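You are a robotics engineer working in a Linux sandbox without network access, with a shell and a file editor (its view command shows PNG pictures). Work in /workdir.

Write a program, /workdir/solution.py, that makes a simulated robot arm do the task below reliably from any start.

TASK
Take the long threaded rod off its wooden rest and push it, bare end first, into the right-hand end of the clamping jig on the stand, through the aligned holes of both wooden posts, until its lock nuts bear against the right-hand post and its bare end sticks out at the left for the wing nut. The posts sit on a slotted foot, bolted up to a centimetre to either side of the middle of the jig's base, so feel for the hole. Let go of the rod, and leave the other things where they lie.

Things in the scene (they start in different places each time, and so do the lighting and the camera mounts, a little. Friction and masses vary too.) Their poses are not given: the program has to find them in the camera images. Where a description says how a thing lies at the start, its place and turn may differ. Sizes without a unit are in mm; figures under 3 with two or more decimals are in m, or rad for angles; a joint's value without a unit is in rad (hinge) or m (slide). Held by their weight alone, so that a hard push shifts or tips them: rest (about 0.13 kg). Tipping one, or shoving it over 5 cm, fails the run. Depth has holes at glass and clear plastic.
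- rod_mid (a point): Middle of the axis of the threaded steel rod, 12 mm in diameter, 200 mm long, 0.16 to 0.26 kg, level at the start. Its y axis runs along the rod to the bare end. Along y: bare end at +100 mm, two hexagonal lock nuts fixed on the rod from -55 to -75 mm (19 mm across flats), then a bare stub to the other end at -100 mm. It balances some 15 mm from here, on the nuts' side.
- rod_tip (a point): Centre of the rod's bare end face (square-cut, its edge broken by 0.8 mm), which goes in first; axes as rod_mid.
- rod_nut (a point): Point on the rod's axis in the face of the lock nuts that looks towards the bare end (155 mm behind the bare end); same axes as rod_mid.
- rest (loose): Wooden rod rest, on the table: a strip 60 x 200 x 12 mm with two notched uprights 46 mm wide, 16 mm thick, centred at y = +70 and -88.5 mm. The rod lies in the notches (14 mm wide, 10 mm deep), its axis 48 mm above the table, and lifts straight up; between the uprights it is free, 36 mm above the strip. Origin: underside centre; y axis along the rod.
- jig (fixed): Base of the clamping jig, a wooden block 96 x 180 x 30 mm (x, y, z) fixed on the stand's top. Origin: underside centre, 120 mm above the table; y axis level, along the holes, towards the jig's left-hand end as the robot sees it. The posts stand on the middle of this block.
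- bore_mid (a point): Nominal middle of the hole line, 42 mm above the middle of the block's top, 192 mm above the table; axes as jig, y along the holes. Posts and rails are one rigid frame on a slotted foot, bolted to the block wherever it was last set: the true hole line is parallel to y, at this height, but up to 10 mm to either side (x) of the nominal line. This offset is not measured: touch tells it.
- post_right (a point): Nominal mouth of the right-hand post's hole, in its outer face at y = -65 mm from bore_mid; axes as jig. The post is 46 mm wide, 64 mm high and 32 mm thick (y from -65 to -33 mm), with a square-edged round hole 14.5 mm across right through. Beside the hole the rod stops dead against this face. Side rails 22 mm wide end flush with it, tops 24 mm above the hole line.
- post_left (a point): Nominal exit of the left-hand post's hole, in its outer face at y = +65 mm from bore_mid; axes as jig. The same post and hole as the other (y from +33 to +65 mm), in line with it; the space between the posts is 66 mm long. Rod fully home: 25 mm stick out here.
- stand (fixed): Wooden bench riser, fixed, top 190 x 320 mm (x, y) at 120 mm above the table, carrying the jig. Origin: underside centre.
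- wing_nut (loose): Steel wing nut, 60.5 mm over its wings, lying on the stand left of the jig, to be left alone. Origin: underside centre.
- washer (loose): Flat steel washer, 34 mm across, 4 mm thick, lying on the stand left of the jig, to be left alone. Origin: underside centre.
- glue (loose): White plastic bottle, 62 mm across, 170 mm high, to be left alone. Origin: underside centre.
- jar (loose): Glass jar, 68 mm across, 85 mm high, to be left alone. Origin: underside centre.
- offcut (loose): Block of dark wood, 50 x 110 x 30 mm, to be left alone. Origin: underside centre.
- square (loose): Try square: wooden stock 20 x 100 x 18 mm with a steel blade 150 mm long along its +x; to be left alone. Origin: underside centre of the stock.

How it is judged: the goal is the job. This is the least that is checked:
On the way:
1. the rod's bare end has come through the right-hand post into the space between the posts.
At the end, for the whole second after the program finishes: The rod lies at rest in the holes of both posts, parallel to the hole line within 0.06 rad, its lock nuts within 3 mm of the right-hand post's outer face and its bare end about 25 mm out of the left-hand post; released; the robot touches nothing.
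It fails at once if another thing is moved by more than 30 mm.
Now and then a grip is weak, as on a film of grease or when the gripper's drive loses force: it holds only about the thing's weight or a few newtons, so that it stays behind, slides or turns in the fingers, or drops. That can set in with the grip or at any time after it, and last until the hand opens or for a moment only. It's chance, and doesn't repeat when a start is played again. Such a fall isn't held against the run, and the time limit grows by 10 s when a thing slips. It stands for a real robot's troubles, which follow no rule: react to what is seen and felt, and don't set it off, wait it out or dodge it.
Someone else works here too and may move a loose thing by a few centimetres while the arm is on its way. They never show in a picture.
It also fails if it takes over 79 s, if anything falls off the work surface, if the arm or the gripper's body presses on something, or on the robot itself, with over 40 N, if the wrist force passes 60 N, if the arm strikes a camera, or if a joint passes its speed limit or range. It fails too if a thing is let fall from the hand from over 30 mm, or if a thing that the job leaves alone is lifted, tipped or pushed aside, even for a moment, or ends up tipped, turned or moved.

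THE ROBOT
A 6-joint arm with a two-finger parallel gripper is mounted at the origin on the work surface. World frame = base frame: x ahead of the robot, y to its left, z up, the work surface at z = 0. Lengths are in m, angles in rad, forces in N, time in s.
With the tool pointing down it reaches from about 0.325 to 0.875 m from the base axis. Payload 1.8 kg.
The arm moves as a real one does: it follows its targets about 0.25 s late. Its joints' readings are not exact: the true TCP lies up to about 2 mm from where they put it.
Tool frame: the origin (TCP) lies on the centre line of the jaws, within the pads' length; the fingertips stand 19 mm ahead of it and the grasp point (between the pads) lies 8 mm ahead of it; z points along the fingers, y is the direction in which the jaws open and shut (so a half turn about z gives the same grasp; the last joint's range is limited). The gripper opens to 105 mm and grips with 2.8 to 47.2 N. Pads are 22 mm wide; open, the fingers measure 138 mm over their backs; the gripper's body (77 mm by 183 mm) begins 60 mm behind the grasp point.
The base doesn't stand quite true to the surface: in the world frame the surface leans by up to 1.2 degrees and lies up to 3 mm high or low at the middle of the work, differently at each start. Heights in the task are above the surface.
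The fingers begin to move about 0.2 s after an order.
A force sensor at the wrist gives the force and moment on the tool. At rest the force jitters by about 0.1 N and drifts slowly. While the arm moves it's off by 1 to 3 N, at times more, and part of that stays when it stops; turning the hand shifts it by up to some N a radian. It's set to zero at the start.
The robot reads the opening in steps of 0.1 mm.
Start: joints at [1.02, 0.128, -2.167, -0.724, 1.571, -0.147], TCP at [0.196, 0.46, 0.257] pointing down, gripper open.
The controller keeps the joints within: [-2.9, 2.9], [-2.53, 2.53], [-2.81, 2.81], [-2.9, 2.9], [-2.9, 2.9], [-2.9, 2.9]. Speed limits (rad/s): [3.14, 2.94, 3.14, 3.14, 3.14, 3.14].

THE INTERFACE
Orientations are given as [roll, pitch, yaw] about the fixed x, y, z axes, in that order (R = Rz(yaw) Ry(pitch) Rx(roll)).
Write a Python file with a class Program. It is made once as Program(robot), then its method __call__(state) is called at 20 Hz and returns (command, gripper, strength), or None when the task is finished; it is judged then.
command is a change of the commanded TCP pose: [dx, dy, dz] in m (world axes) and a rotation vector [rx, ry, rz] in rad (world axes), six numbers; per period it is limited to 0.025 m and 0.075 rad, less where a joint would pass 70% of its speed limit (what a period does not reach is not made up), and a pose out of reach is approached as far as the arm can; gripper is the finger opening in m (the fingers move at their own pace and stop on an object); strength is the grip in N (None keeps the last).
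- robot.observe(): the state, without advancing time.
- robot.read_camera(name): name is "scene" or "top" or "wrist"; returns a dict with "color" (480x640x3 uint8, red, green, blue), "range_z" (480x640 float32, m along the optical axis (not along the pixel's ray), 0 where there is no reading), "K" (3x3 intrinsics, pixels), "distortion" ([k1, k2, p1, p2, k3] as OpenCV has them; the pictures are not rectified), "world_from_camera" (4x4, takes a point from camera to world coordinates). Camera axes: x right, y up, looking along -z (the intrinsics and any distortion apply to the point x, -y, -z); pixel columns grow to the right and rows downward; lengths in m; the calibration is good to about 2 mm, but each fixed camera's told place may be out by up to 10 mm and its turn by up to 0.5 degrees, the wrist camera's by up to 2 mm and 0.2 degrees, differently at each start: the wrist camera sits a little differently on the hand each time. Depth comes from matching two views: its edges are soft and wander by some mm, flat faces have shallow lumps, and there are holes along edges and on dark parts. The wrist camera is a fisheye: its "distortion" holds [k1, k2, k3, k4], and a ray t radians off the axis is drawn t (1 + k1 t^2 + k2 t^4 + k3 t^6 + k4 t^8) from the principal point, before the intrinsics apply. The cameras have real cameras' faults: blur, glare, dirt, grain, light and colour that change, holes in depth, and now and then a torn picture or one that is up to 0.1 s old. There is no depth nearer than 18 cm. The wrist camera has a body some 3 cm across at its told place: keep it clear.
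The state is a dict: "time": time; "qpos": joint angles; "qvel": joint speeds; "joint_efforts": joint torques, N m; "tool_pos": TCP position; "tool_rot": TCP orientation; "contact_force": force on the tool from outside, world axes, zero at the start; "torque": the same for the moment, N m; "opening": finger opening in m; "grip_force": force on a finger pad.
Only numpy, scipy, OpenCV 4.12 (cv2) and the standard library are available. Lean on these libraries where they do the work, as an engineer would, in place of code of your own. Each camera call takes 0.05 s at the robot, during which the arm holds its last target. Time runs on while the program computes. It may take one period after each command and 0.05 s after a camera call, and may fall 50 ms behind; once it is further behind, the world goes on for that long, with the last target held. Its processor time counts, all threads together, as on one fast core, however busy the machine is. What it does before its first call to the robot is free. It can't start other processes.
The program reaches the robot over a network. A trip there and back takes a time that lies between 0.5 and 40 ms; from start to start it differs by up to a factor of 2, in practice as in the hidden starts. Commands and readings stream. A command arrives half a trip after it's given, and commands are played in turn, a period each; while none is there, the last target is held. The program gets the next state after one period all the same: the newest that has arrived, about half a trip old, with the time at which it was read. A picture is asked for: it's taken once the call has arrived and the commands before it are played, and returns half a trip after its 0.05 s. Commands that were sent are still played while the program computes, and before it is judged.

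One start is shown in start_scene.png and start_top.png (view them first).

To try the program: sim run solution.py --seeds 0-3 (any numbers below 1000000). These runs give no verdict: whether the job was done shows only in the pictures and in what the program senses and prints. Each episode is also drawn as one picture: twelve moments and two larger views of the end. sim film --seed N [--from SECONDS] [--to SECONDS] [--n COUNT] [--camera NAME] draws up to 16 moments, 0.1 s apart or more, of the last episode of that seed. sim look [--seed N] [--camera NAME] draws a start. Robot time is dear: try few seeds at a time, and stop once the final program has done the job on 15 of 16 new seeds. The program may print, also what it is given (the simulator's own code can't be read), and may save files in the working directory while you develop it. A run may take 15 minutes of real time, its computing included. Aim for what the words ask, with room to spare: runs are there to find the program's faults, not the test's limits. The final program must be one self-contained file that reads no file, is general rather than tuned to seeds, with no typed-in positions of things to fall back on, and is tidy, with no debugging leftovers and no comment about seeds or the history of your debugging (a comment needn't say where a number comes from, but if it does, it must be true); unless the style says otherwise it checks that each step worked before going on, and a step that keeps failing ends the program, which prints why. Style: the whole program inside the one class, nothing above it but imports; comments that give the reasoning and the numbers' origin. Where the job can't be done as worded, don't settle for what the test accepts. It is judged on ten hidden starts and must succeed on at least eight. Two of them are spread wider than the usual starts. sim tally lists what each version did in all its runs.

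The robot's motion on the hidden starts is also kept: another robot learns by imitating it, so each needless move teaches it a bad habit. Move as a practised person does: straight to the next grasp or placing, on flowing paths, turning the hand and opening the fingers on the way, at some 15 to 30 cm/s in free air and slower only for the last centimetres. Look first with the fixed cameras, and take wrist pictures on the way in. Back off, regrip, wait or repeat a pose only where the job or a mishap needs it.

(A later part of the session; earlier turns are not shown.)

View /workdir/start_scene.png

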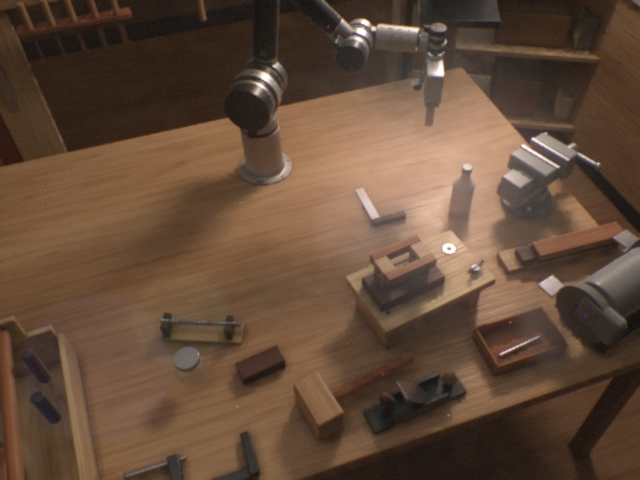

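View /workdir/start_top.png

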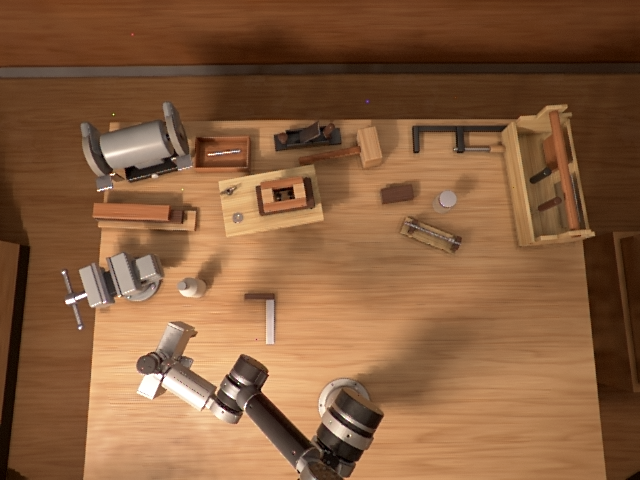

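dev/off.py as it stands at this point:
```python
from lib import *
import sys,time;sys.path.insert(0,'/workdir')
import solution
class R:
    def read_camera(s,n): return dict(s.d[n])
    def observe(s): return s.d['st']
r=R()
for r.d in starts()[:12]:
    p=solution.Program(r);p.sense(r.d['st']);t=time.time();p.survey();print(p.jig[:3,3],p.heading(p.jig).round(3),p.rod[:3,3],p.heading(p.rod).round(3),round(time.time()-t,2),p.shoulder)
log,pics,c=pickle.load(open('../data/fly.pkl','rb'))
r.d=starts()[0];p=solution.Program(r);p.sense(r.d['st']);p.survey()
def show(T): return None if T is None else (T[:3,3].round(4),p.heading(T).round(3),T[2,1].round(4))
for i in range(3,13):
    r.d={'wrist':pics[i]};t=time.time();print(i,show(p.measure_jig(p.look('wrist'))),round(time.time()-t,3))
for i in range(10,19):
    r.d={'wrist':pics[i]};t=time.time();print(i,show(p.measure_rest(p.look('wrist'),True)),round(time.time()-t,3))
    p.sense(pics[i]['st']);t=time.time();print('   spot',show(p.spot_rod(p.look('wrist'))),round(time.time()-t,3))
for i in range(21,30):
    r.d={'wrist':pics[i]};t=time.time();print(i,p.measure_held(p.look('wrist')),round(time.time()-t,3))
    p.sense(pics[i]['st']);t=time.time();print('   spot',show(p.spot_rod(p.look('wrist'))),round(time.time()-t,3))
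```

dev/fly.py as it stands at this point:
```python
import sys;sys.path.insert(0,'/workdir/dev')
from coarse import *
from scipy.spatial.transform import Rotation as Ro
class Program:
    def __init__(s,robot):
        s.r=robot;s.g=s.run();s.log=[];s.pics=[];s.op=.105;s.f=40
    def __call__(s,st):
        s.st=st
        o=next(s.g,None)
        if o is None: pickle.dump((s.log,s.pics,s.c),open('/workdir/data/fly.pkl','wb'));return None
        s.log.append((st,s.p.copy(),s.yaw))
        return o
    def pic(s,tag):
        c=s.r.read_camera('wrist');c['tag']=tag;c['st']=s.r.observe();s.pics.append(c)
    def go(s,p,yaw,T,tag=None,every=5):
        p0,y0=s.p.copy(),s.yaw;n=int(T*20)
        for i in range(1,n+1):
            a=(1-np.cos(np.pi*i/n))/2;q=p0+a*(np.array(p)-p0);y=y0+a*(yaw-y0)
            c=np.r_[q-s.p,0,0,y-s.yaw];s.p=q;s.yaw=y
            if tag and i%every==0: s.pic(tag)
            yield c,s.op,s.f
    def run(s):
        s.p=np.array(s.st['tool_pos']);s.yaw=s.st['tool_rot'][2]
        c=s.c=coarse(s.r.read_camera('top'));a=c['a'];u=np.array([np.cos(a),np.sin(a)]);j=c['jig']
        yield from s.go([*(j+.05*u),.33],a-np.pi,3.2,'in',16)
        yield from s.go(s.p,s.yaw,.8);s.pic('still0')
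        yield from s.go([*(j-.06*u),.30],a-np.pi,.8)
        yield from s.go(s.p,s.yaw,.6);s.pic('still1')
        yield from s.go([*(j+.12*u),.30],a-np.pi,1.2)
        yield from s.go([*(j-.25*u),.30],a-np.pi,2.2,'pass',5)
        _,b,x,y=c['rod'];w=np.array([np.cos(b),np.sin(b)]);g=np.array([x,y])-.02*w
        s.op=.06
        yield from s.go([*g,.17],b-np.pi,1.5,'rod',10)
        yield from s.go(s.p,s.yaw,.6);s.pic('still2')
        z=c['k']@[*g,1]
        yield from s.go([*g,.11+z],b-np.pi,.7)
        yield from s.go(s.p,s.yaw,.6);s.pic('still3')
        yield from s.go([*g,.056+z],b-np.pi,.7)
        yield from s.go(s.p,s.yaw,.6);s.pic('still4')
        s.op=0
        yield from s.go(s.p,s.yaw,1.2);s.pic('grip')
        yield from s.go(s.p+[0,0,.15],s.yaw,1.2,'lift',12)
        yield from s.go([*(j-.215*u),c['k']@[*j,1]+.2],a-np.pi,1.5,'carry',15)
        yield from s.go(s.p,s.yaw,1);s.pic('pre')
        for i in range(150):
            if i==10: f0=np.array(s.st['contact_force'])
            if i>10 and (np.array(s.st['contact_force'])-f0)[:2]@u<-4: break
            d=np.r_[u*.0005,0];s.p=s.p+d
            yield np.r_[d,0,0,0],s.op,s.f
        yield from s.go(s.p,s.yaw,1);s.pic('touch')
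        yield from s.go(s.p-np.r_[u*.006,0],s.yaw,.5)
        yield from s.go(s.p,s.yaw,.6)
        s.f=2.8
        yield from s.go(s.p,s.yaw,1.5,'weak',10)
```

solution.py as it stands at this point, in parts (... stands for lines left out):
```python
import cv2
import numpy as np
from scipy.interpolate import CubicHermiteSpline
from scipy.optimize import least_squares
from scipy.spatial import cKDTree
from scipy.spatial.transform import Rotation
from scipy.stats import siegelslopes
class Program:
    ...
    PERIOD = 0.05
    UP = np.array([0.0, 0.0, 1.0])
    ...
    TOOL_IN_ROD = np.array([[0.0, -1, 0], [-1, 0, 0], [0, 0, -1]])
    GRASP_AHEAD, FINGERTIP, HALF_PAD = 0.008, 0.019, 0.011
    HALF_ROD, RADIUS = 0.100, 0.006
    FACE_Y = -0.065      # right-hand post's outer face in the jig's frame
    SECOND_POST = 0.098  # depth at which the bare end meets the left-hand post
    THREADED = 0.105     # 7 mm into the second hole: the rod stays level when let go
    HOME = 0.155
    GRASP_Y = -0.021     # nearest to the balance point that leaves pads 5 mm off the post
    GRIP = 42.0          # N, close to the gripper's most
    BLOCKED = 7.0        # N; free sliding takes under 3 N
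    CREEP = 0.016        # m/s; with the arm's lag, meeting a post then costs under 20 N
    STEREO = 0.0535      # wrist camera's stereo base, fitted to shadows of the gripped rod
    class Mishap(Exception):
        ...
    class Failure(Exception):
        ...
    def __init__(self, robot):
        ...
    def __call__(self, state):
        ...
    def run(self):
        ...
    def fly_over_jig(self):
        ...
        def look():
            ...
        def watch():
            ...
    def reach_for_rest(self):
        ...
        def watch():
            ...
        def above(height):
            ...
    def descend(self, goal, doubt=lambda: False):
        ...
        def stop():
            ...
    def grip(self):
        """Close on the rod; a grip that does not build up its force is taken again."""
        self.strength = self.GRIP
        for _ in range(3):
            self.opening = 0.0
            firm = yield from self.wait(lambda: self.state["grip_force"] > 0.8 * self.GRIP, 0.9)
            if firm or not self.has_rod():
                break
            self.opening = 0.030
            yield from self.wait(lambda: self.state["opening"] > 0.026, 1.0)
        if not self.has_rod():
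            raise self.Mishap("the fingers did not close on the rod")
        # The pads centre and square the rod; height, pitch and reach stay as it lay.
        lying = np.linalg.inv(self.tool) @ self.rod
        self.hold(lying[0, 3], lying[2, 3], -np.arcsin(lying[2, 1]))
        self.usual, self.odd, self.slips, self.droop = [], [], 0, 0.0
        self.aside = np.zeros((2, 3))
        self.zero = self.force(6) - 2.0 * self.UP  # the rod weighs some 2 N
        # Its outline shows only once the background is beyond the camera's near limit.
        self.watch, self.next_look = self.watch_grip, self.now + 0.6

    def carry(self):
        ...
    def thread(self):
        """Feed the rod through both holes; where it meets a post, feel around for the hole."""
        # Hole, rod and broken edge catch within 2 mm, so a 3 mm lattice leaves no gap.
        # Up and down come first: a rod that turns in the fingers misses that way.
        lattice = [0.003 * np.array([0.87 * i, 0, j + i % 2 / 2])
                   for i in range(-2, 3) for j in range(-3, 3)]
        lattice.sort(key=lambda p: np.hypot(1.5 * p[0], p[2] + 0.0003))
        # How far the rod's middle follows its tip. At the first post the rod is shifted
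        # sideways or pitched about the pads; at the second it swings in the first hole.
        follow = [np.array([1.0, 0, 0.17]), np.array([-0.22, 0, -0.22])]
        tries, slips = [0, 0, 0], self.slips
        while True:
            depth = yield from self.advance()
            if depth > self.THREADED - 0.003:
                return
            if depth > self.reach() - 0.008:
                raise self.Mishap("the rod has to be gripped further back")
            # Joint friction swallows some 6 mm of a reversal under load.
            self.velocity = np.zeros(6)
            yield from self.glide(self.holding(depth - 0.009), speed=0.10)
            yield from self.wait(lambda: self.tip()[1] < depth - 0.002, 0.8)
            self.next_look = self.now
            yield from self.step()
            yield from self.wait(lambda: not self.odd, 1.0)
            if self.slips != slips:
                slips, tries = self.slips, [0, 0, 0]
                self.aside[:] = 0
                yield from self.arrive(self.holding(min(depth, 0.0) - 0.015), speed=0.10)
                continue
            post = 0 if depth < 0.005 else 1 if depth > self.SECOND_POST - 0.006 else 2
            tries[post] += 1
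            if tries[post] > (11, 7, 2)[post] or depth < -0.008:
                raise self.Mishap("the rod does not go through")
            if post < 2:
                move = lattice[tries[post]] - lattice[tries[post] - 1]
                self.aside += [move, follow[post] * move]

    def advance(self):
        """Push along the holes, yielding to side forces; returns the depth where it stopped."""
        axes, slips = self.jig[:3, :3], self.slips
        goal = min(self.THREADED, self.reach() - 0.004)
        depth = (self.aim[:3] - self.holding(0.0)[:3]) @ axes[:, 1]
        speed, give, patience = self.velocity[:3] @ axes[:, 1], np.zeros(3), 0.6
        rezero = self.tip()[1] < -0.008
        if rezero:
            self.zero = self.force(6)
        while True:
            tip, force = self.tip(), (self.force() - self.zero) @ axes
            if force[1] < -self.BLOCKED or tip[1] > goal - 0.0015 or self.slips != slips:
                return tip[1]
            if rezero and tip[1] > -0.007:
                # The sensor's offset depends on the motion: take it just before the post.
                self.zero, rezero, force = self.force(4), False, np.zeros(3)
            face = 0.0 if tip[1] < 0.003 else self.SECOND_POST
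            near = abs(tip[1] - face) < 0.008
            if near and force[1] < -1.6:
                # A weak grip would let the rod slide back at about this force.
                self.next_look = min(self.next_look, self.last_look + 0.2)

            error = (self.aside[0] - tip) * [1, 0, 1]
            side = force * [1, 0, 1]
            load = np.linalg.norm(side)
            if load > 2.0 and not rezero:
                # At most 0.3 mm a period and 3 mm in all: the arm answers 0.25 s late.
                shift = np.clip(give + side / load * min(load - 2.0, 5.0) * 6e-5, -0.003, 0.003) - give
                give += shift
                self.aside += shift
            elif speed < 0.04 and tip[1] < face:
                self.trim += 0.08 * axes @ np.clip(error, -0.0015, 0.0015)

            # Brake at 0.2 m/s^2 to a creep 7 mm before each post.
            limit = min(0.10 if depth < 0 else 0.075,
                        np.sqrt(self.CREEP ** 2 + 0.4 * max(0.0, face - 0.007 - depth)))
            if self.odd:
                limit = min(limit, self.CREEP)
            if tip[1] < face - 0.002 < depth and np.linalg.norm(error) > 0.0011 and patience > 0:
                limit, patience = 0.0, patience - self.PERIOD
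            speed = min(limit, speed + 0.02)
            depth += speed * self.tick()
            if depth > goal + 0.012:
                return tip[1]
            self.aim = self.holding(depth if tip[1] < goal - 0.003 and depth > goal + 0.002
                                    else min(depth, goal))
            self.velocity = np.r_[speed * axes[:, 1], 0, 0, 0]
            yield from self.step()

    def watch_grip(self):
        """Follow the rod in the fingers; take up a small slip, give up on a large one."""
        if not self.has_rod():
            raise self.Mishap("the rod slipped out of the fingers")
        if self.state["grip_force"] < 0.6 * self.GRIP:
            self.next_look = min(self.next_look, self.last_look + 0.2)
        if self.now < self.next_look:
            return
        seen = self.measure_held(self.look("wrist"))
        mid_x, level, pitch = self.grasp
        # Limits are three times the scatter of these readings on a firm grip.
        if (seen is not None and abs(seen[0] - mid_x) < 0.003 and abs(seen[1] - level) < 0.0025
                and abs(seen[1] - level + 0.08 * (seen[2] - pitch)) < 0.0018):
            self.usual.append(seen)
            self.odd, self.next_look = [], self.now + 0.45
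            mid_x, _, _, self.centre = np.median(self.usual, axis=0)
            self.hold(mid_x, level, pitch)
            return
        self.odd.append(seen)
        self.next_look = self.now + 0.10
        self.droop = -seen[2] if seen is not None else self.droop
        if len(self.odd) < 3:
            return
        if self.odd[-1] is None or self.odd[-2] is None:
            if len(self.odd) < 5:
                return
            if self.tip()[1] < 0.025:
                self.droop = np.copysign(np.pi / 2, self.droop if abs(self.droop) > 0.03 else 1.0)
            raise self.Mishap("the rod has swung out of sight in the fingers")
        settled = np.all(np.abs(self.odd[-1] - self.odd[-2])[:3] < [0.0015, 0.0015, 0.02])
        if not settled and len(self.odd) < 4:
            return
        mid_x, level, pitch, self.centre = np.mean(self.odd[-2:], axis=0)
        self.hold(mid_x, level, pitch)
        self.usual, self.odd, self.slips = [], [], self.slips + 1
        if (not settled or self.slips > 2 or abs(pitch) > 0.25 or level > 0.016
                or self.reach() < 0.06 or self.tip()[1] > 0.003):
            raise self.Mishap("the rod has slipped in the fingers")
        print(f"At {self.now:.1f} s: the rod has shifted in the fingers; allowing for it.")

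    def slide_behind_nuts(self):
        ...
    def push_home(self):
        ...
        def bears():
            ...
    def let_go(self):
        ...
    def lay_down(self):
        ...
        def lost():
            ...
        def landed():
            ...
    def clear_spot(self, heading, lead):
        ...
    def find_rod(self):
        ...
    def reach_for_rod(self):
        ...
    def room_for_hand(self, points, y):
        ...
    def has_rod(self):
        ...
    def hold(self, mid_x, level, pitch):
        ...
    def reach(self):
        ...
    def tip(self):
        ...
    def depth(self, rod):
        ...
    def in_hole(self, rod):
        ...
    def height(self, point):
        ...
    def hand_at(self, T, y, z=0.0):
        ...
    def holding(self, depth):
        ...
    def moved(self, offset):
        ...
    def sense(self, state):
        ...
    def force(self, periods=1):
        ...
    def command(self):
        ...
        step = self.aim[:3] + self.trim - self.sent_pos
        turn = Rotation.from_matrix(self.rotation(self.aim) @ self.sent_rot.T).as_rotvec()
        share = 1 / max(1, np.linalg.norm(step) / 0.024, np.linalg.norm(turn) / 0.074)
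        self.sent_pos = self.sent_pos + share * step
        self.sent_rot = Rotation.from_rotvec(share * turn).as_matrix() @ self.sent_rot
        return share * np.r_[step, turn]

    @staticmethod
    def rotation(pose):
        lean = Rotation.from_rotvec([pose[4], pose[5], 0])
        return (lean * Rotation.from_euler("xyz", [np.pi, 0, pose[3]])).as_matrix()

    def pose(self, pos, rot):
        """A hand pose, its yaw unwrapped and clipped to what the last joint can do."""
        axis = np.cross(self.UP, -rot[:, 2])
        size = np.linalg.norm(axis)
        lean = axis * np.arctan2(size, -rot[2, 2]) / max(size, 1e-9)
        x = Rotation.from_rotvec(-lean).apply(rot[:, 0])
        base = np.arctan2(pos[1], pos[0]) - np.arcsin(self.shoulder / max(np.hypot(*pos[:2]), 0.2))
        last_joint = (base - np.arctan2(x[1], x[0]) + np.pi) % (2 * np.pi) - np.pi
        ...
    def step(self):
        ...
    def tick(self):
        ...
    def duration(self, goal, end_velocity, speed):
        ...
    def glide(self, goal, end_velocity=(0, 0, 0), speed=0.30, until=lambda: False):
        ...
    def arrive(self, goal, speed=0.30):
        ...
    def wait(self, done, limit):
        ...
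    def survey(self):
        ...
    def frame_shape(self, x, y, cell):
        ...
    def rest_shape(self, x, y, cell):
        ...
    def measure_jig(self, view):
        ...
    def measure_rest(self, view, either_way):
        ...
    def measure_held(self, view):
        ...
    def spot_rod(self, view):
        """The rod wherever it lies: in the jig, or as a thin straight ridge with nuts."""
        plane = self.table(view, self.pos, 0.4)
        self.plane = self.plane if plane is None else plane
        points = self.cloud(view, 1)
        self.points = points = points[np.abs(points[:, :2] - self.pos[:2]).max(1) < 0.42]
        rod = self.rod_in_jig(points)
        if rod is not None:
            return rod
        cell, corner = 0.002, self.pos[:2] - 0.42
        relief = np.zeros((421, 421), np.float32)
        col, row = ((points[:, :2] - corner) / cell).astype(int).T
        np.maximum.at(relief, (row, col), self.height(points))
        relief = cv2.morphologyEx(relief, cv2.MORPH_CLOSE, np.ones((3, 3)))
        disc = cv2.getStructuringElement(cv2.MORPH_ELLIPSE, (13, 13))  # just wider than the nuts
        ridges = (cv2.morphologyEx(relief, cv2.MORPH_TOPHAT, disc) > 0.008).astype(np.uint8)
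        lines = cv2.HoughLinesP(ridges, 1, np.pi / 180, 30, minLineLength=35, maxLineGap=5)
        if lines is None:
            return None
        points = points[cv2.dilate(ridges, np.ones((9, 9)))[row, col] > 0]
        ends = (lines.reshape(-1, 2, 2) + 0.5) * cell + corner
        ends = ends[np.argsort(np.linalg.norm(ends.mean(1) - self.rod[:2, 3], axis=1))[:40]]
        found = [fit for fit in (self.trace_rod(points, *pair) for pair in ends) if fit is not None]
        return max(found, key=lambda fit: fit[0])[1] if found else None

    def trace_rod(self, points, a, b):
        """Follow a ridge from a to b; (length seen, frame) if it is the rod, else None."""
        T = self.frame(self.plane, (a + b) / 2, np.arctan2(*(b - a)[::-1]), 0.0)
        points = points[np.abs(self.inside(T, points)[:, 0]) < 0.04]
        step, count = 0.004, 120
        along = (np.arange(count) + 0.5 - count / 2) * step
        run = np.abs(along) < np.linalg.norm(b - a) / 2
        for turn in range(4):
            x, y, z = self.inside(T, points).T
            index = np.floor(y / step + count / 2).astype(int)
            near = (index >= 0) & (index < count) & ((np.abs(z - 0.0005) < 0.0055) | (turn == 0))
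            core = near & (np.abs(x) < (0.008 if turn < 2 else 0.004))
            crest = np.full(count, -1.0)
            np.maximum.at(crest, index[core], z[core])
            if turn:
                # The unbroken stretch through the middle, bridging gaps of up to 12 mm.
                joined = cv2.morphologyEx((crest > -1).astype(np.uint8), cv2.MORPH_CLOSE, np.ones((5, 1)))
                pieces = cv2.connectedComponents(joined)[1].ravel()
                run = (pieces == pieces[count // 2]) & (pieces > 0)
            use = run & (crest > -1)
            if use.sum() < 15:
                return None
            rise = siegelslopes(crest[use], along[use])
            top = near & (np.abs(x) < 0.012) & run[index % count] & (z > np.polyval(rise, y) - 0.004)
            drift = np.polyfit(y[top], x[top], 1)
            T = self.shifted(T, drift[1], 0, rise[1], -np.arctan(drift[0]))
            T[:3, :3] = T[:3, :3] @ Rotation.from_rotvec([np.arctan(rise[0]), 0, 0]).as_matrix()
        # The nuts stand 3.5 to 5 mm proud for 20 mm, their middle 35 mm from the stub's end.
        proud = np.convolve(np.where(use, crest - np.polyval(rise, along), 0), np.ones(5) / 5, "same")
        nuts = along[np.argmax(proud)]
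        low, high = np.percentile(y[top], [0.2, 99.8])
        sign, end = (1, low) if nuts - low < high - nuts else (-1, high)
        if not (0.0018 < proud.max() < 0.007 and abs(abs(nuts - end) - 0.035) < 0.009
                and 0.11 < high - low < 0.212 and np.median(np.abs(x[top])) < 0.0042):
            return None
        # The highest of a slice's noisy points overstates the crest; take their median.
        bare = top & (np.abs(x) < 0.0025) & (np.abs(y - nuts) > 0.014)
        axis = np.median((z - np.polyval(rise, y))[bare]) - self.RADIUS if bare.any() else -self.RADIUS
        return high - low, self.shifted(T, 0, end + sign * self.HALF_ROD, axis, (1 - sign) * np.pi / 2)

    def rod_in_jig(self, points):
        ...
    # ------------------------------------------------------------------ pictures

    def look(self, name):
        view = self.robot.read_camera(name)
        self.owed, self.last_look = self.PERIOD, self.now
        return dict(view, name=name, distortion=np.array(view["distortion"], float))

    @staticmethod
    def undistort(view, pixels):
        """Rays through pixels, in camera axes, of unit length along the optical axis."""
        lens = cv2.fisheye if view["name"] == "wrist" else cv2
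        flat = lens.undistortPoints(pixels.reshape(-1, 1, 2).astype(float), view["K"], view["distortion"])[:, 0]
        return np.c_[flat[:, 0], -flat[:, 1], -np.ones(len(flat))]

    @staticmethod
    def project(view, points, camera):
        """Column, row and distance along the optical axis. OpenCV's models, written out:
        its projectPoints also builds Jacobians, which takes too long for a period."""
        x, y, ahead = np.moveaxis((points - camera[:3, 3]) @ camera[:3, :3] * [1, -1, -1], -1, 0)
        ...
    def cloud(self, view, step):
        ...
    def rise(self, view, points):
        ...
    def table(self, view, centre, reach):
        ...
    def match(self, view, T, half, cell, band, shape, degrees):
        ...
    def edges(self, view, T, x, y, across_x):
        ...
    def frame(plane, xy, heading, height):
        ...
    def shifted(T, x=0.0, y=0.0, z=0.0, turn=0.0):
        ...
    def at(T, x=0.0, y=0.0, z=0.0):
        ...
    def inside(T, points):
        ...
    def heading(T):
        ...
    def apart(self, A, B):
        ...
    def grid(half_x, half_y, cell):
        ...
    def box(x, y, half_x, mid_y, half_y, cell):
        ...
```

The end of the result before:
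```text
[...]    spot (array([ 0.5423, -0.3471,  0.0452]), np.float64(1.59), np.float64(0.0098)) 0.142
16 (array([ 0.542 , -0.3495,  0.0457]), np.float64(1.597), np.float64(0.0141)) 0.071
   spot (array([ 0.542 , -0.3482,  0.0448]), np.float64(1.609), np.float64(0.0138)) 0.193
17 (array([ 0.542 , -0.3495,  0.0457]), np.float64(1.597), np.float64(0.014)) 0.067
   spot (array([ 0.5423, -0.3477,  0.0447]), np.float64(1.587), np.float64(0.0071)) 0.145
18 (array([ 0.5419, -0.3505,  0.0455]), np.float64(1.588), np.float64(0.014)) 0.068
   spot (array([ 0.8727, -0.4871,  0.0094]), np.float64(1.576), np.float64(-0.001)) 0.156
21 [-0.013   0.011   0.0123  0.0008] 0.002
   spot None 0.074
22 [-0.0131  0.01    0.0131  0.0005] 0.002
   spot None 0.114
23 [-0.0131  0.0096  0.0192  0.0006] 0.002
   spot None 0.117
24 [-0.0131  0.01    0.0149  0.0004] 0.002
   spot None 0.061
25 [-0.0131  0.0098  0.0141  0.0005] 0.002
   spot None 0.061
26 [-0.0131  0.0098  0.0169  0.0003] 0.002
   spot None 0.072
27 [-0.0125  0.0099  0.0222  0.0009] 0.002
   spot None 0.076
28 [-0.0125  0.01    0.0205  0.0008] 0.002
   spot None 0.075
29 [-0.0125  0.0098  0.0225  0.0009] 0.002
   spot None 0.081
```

```bash
cd /workdir; python3 - <<'E'
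s=open('solution.py').read()
def rep(a,b):
    global s
    assert s.count(a)==1,(s.count(a),a)
    s=s.replace(a,b)
rep('''            self.aim = self.holding(depth if tip[1] < goal - 0.003 and depth > goal + 0.002
                                    else min(depth, goal))
''','''            self.aim = self.holding(min(depth, goal + 0.001))
''')
rep("face = 0.0 if tip[1] < 0.003 else self.SECOND_POST","face = 0.0 if tip[1] < 0.003 else min(self.SECOND_POST, goal)")
rep("self.holding(min(depth, 0.0) - 0.015), speed=0.10)","self.holding(self.tip()[1] - 0.008), speed=0.10)")
rep('''        self.watch, self.next_look = self.watch_grip, self.now + 0.6
''','''        self.in_view = min(self.pos[2] + 0.04, self.jig[2, 3] - 0.02)
        self.watch, self.next_look = self.watch_grip, self.now
''')
rep('''        if self.now < self.next_look:
            return
        seen =''','''        if self.now < self.next_look or self.pos[2] < self.in_view:
            return
        seen =''')
rep('''        mid_x, level, pitch, self.centre = np.mean(self.odd[-2:], axis=0)
''','''        slid = abs(self.odd[-1][0] - mid_x) > 0.003
        mid_x, level, pitch, self.centre = np.mean(self.odd[-2:], axis=0)
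''')
rep('''level > 0.016
                or self.reach() < 0.06 or self.tip()[1] > 0.003):''','''level > 0.0175
                or self.reach() < 0.06 or slid and self.tip()[1] > 0.025):''')
rep('''        ends = ends[np.argsort(''','''        ends = ends[np.linalg.norm(ends.mean(1), axis=1) < 0.85]  # in reach
        ends = ends[np.argsort(''')
rep('''        # The highest of a slice's noisy points overstates the crest; take their median.
        bare = top & (np.abs(x) < 0.0025) & (np.abs(y - nuts) > 0.014)
        axis = np.median((z - np.polyval(rise, y))[bare]) - self.RADIUS if bare.any() else -self.RADIUS
        return high - low, self.shifted(T, 0, end + sign * self.HALF_ROD, axis, (1 - sign) * np.pi / 2)
''','''        # The highest of a slice's noisy points overstates the crest; fit all the bare ones.
        x, y, z = self.inside(T, points[near]).T
        bare = (np.abs(x) < 0.003) & (np.abs(y - nuts) > 0.014) & (y > low + 0.004) & (y < high - 0.004)
        if bare.sum() < 30:
            return None
        rise = np.polyfit(y[bare], z[bare] - np.sqrt(self.RADIUS ** 2 - x[bare] ** 2), 1)
        T = self.pitched(self.shifted(T, z=rise[1]), np.arctan(rise[0]))
        return high - low, self.shifted(T, y=end + sign * self.HALF_ROD, turn=(1 - sign) * np.pi / 2)
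''')
rep('''            T = self.shifted(T, drift[1], 0, rise[1], -np.arctan(drift[0]))
            T[:3, :3] = T[:3, :3] @ Rotation.from_rotvec([np.arctan(rise[0]), 0, 0]).as_matrix()
''','''            T = self.pitched(self.shifted(T, drift[1], 0, rise[1], -np.arctan(drift[0])), np.arctan(rise[0]))
''')
rep('''    @staticmethod
    def at(T,''','''    @staticmethod
    def pitched(T, angle):
        c, s = np.cos(angle), np.sin(angle)
        return T @ np.array([[1, 0, 0, 0], [0, c, -s, 0], [0, s, c, 0], [0, 0, 0, 1]])

    @staticmethod
    def at(T,''')
open('solution.py','w').write(s)
E
cat > dev/logged.py <<'E'
import sys,pickle,time,os;sys.path.insert(0,'/workdir')
import numpy as np, solution
np.set_printoptions(precision=4,suppress=True,linewidth=160)
class Tap:
    def __init__(s,r,o): s.r,s.o=r,o
    def observe(s): return s.r.observe()
    def read_camera(s,n):
        v=s.r.read_camera(n);s.o.pics.append((s.o.now,n,v,s.o.state));return v
class Program(solution.Program):
    def __init__(s,robot):
        s.pics=[];s.log=[];s.grips=0;s.t0=None;super().__init__(Tap(robot,s))
        for n in 'reach_for_rest grip carry thread slide_behind_nuts push_home let_go lay_down find_rod reach_for_rod'.split():
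            def w(*a,f=getattr(s,n),n=n):
                print(f'[{s.now:.1f} {n}]',end=' ')
                if n=='grip': s.grips+=1
                return f(*a)
            setattr(s,n,w)
    def show(s,T): return None if T is None else (T[:3,3].round(4),round(float(s.heading(T)),3),round(float(T[2,1]),3),'depth',round(float(s.depth(T)),4))
    def advance(s):
        d=yield from super().advance();print(f'\n {s.now:.1f} adv',(s.tip()*1e3).round(1),((s.force()-s.zero)@s.jig[:3,:3]).round(1),(s.aside*1e3).round(1).tolist());return d
    def measure_held(s,v):
        m=super().measure_held(v)
        if s.odd or m is None: print(f'\n {s.now:.1f} held',None if m is None else (m*1e3).round(1),(np.array(s.grasp)*1e3).round(1),s.state['opening'],round(s.state['grip_force'],1),end='')
        return m
    def spot_rod(s,v):
        T=super().spot_rod(v);print(f'\n {s.now:.1f} spot',*(s.show(T) or ['none']));return T
    def rod_in_jig(s,p):
        T=super().rod_in_jig(p)
        if T is not None: print(' in jig depth',round(s.depth(T),4))
        return T
    def inject(s,o): return o
    def __call__(s,st):
        t=time.process_time()
        try: o=super().__call__(st)
        except Exception:
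            import traceback;traceback.print_exc(file=sys.stdout);o=None
        if o is not None: o=s.inject(o)
        s.log.append((st,s.aim.copy(),s.trim.copy(),s.opening,time.process_time()-t,s.tip() if s.held is not None else None))
        if o is None:
            f='/workdir/data/q%d.pkl'%(time.time()*100%1e8);print(f)
            pickle.dump(dict(log=s.log,pics=s.pics,jig=s.jig,rod=s.rod,mount=s.mount,plane=s.plane),open(f,'wb'))
        return o
E
mk(){ cat > dev/$1.py <<E
import sys;sys.path.insert(0,'/workdir/dev')
import logged,numpy as np
class Program(logged.Program):
    def inject(s,o):
        if s.t0 is None and s.held is not None and ($2): s.t0=s.now;print('\n INJECT',s.now)
        if s.t0 is not None and s.grips==1 and s.opening==0 and s.now-s.t0<$3: return o[0],$4,$5
        return o
E
}
mk drop "s.height(s.pos)>.17" 0.4 0.03 42
mk loose "s.tip()[1]>-.15" 0.14 0.0124 42
mk weakhole "s.tip()[1]>.04" 99 0.0121 2.8
mk turn "s.height(s.pos)>.13" 99 0.01197 2.8
cat > dev/miss.py <<'E'
import sys;sys.path.insert(0,'/workdir/dev')
import logged,numpy as np
class Program(logged.Program):
    def fly_over_jig(s):
        yield from super().fly_over_jig()
        s.jig=s.shifted(s.jig,0.0028,0,0.001,0.02)
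E
cd dev; OMP_NUM_THREADS=1 python3 off.py | grep spot|head -9; cd ..; sim run dev/logged.py --seeds 7; sim run dev/miss.py --seeds 2; sim run dev/drop.py --seeds 3 --film;  sim run dev/loose.py --seeds 4
```

```text
   spot None 0.101
   spot None 0.074
   spot (array([ 0.5425, -0.3458,  0.0447]), np.float64(1.596), np.float64(0.0169)) 0.079
   spot (array([ 0.5422, -0.3449,  0.0451]), np.float64(1.598), np.float64(0.0131)) 0.066
   spot (array([ 0.5424, -0.3459,  0.0452]), np.float64(1.59), np.float64(0.0148)) 0.061
   spot (array([ 0.5423, -0.3471,  0.0453]), np.float64(1.59), np.float64(0.013)) 0.064
   spot (array([ 0.542 , -0.3482,  0.045 ]), np.float64(1.609), np.float64(0.0158)) 0.088
   spot (array([ 0.5423, -0.3477,  0.0449]), np.float64(1.587), np.float64(0.0112)) 0.065
   spot (array([ 0.5416, -0.3487,  0.0448]), np.float64(1.592), np.float64(0.0133)) 0.088
seed 7: ran (18.62 s, 0.17 s of it while the program computed)
  peaks (forces smoothed over 0.04 s; joint_speed as a share of its limit): {'wrist_N': 19.04, 'joint_speed': 0.35}
  printed:
    [4.0 reach_for_rest] [7.0 grip] [7.5 carry] [9.4 thread] 
     13.4 adv [ -0.6 105.1  -0.2] [ 3.9 -1.6  3.8] [[0.3, 0.0, 0.5], [0.3, 0.0, 0.5]]
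    [13.4 slide_behind_nuts] [14.5 push_home]  in jig depth 0.154
    Done: the rod is home.
    /workdir/data/q21938684.pkl
seed 7 drawn, picture: /workdir/pics/film_26_7.png
1 run
seed 2: stopped at 22.36 s: the program stopped with an error, or used up its computing time (22.36 s)
  peaks (forces smoothed over 0.04 s; joint_speed as a share of its limit): {'wrist_N': 17.27, 'joint_speed': 0.35}
  printed:
    Traceback (most recent call last):
      File "/workdir/dev/logged.py", line 41, in __call__
        pickle.dump(dict(log=s.log,pics=s.pics,jig=s.jig,rod=s.rod,mount=s.mount,plane=s.plane),open(f,'wb'))
        ~~~~~~~~~~~^^^^^^^^^^^^^^^^^^^^^^^^^^^^^^^^^^^^^^^^^^^^^^^^^^^^^^^^^^^^^^^^^^^^^^^^^^^^^^^^^^^^^^^^^^
    OSError: [Errno 27] File too large
    [4.2 reach_for_rest] [6.9 grip] [7.4 carry] [9.1 thread] 
     10.5 adv [ 0.5  0.4 -0.1] [ -1.  -11.6   0.2] [[0.0, 0.0, 0.0], [0.0, 0.0, 0.0]]
    
     12.3 adv [-0.6  0.2 -4. ] [ -0.3 -10.3   0.9] [[0.0, 0.0, -3.0], [0.0, 0.0, -0.5]]
    
     14.2 adv [-0.8  0.4  2.7] [ 0.1 -8.8 -0.4] [[0.0, 0.0, 3.0], [0.0, 0.0, 0.5]]
    
     18.6 adv [ -2.6 104.4  -1.1] [ 0.6  0.1 -0.1] [[-2.6, 0.0, -1.5], [-2.6, 0.0, -0.3]]
    [18.6 slide_behind_nuts] [19.7 push_home]  in jig depth 0.1546
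    Done: the rod is home.
    /workdir/data/q21944006.pkl
seed 2 drawn, picture: /workdir/pics/film_27_2.png
1 run
seed 3: stopped at 48.18 s: the program stopped with an error, or used up its computing time (48.18 s)
  peaks (forces smoothed over 0.04 s; joint_speed as a share of its limit): {'wrist_N': 5.42, 'joint_speed': 0.51}
  printed:
    Traceback (most recent call last):
      File "/workdir/dev/logged.py", line 41, in __call__
        pickle.dump(dict(log=s.log,pics=s.pics,jig=s.jig,rod=s.rod,mount=s.mount,plane=s.plane),open(f,'wb'))
        ~~~~~~~~~~~^^^^^^^^^^^^^^^^^^^^^^^^^^^^^^^^^^^^^^^^^^^^^^^^^^^^^^^^^^^^^^^^^^^^^^^^^^^^^^^^^^^^^^^^^^
    OSError: [Errno 27] File too large
    [4.0 reach_for_rest] [6.6 grip] [7.0 carry] 
     INJECT 8.2917
    At 8.7 s: the rod slipped out of the fingers.
    [8.7 let_go] [9.2 find_rod] 
     10.3 spot [ 0.6376 -0.1978  0.0066] 1.753 -0.021 depth -0.0841
    [10.3 reach_for_rod] 
     11.6 spot [ 0.6379 -0.1976  0.0064] 1.749 -0.019 depth -0.0839
    [13.9 grip] [14.3 carry] At 14.7 s: the rod slipped out of the fingers.
    [14.7 let_go] [16.2 find_rod] 
     17.3 spot [ 0.6414 -0.1983  0.0065] 1.748 -0.025 depth -0.0844
    [17.3 reach_for_rod] 
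     18.4 spot [ 0.6415 -0.198   0.0064] 1.743 -0.021 depth -0.084
    [20.7 grip] [21.1 carry] At 21.6 s: the rod slipped out of the fingers.
    [21.6 let_go] [23.0 find_rod] 
     24.1 spot [ 0.6438 -0.1993  0.0063] 1.743 -0.021 depth -0.0852
    [24.1 reach_for_rod] 
     25.3 spot [ 0.6441 -0.1995  0.0065] 1.74 -0.02 depth -0.0853
    [27.6 grip] [28.0 carry] 
     28.7 held None [-20.5  15.2   0.1] 0.01104 42.0
     28.8 held [39.4 15.8 -1.6  0.2] [-20.5  15.2   0.1] 0.01104 42.0
     28.9 held [ 34.4  16.4 -13.2   0.2] [-20.5  15.2   0.1] 0.01104 42.0
     29.1 held [27.5 15.7 -5.4  0.3] [-20.5  15.2   0.1] 0.01104 42.0At 29.1 s: the rod has slipped in the fingers.
    [29.1 let_go] [29.1 lay_down] [34.0 find_rod] 
     35.1 spot [0.3985 0.0432 0.0037] 1.676 -0.016 depth 0.1478
    [35.1 reach_for_rod] 
     36.2 spot [0.3986 0.0428 0.0038] 1.676 -0.019 depth 0.1474
    [38.5 grip] [39.0 carry] 
     39.9 held [-18.   16.4  15.7   0.4] [-20.8  15.5   0.5] 0.0108 42.0
     40.1 held [-18.1  16.1  12.8   0.4] [-20.8  15.5   0.5] 0.0108 42.0[43.3 thread] 
     47.3 adv [ -0.  101.7  -0.1] [ 0.2 -0.4  0.4] [[0.0, 0.0, 0.0], [0.0, 0.0, 0.0]]
    At 47.3 s: the rod has to be gripped further back.
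    [47.3 let_go] Stopped: the rod did not get home in five attempts
    /workdir/data/q21951350.pkl
seed 3 drawn, picture: /workdir/pics/film_28_3.png
1 run
seed 4: stopped at 30.44 s: the program stopped with an error, or used up its computing time (30.44 s, 0.06 s of it while the program computed)
  peaks (forces smoothed over 0.04 s; joint_speed as a share of its limit): {'wrist_N': 25.58, 'joint_speed': 0.38}
  printed:
    Traceback (most recent call last):
      File "/workdir/dev/logged.py", line 41, in __call__
        pickle.dump(dict(log=s.log,pics=s.pics,jig=s.jig,rod=s.rod,mount=s.mount,plane=s.plane),open(f,'wb'))
        ~~~~~~~~~~~^^^^^^^^^^^^^^^^^^^^^^^^^^^^^^^^^^^^^^^^^^^^^^^^^^^^^^^^^^^^^^^^^^^^^^^^^^^^^^^^^^^^^^^^^^
    OSError: [Errno 27] File too large
    [4.2 reach_for_rest] [7.6 grip] [8.1 carry] 
     INJECT 10.3
    [10.4 thread] At 10.8 s: the rod slipped out of the fingers.
    [10.8 let_go] [11.7 find_rod] 
     12.7 spot [0.5188 0.0331 0.0079] 1.289 -0.028 depth -0.0514
    [12.7 reach_for_rod] 
     13.8 spot none
    [16.1 grip] [16.5 carry] [19.3 thread] 
     23.2 adv [  0.  101.3   0.1] [-0.5 -0.1 -0.4] [[0.0, 0.0, 0.0], [0.0, 0.0, 0.0]]
    At 23.2 s: the rod has to be gripped further back.
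    [23.2 let_go] [24.1 find_rod]  in jig depth 0.1056
    
     25.2 spot [0.5635 0.184  0.1897] 1.313 -0.002 depth 0.1056
    [25.2 reach_for_rod] [27.6 push_home]  in jig depth 0.1555
    Done: the rod is home.
    /workdir/data/q21956297.pkl
seed 4 drawn, picture: /workdir/pics/film_29_4.png
1 run
```

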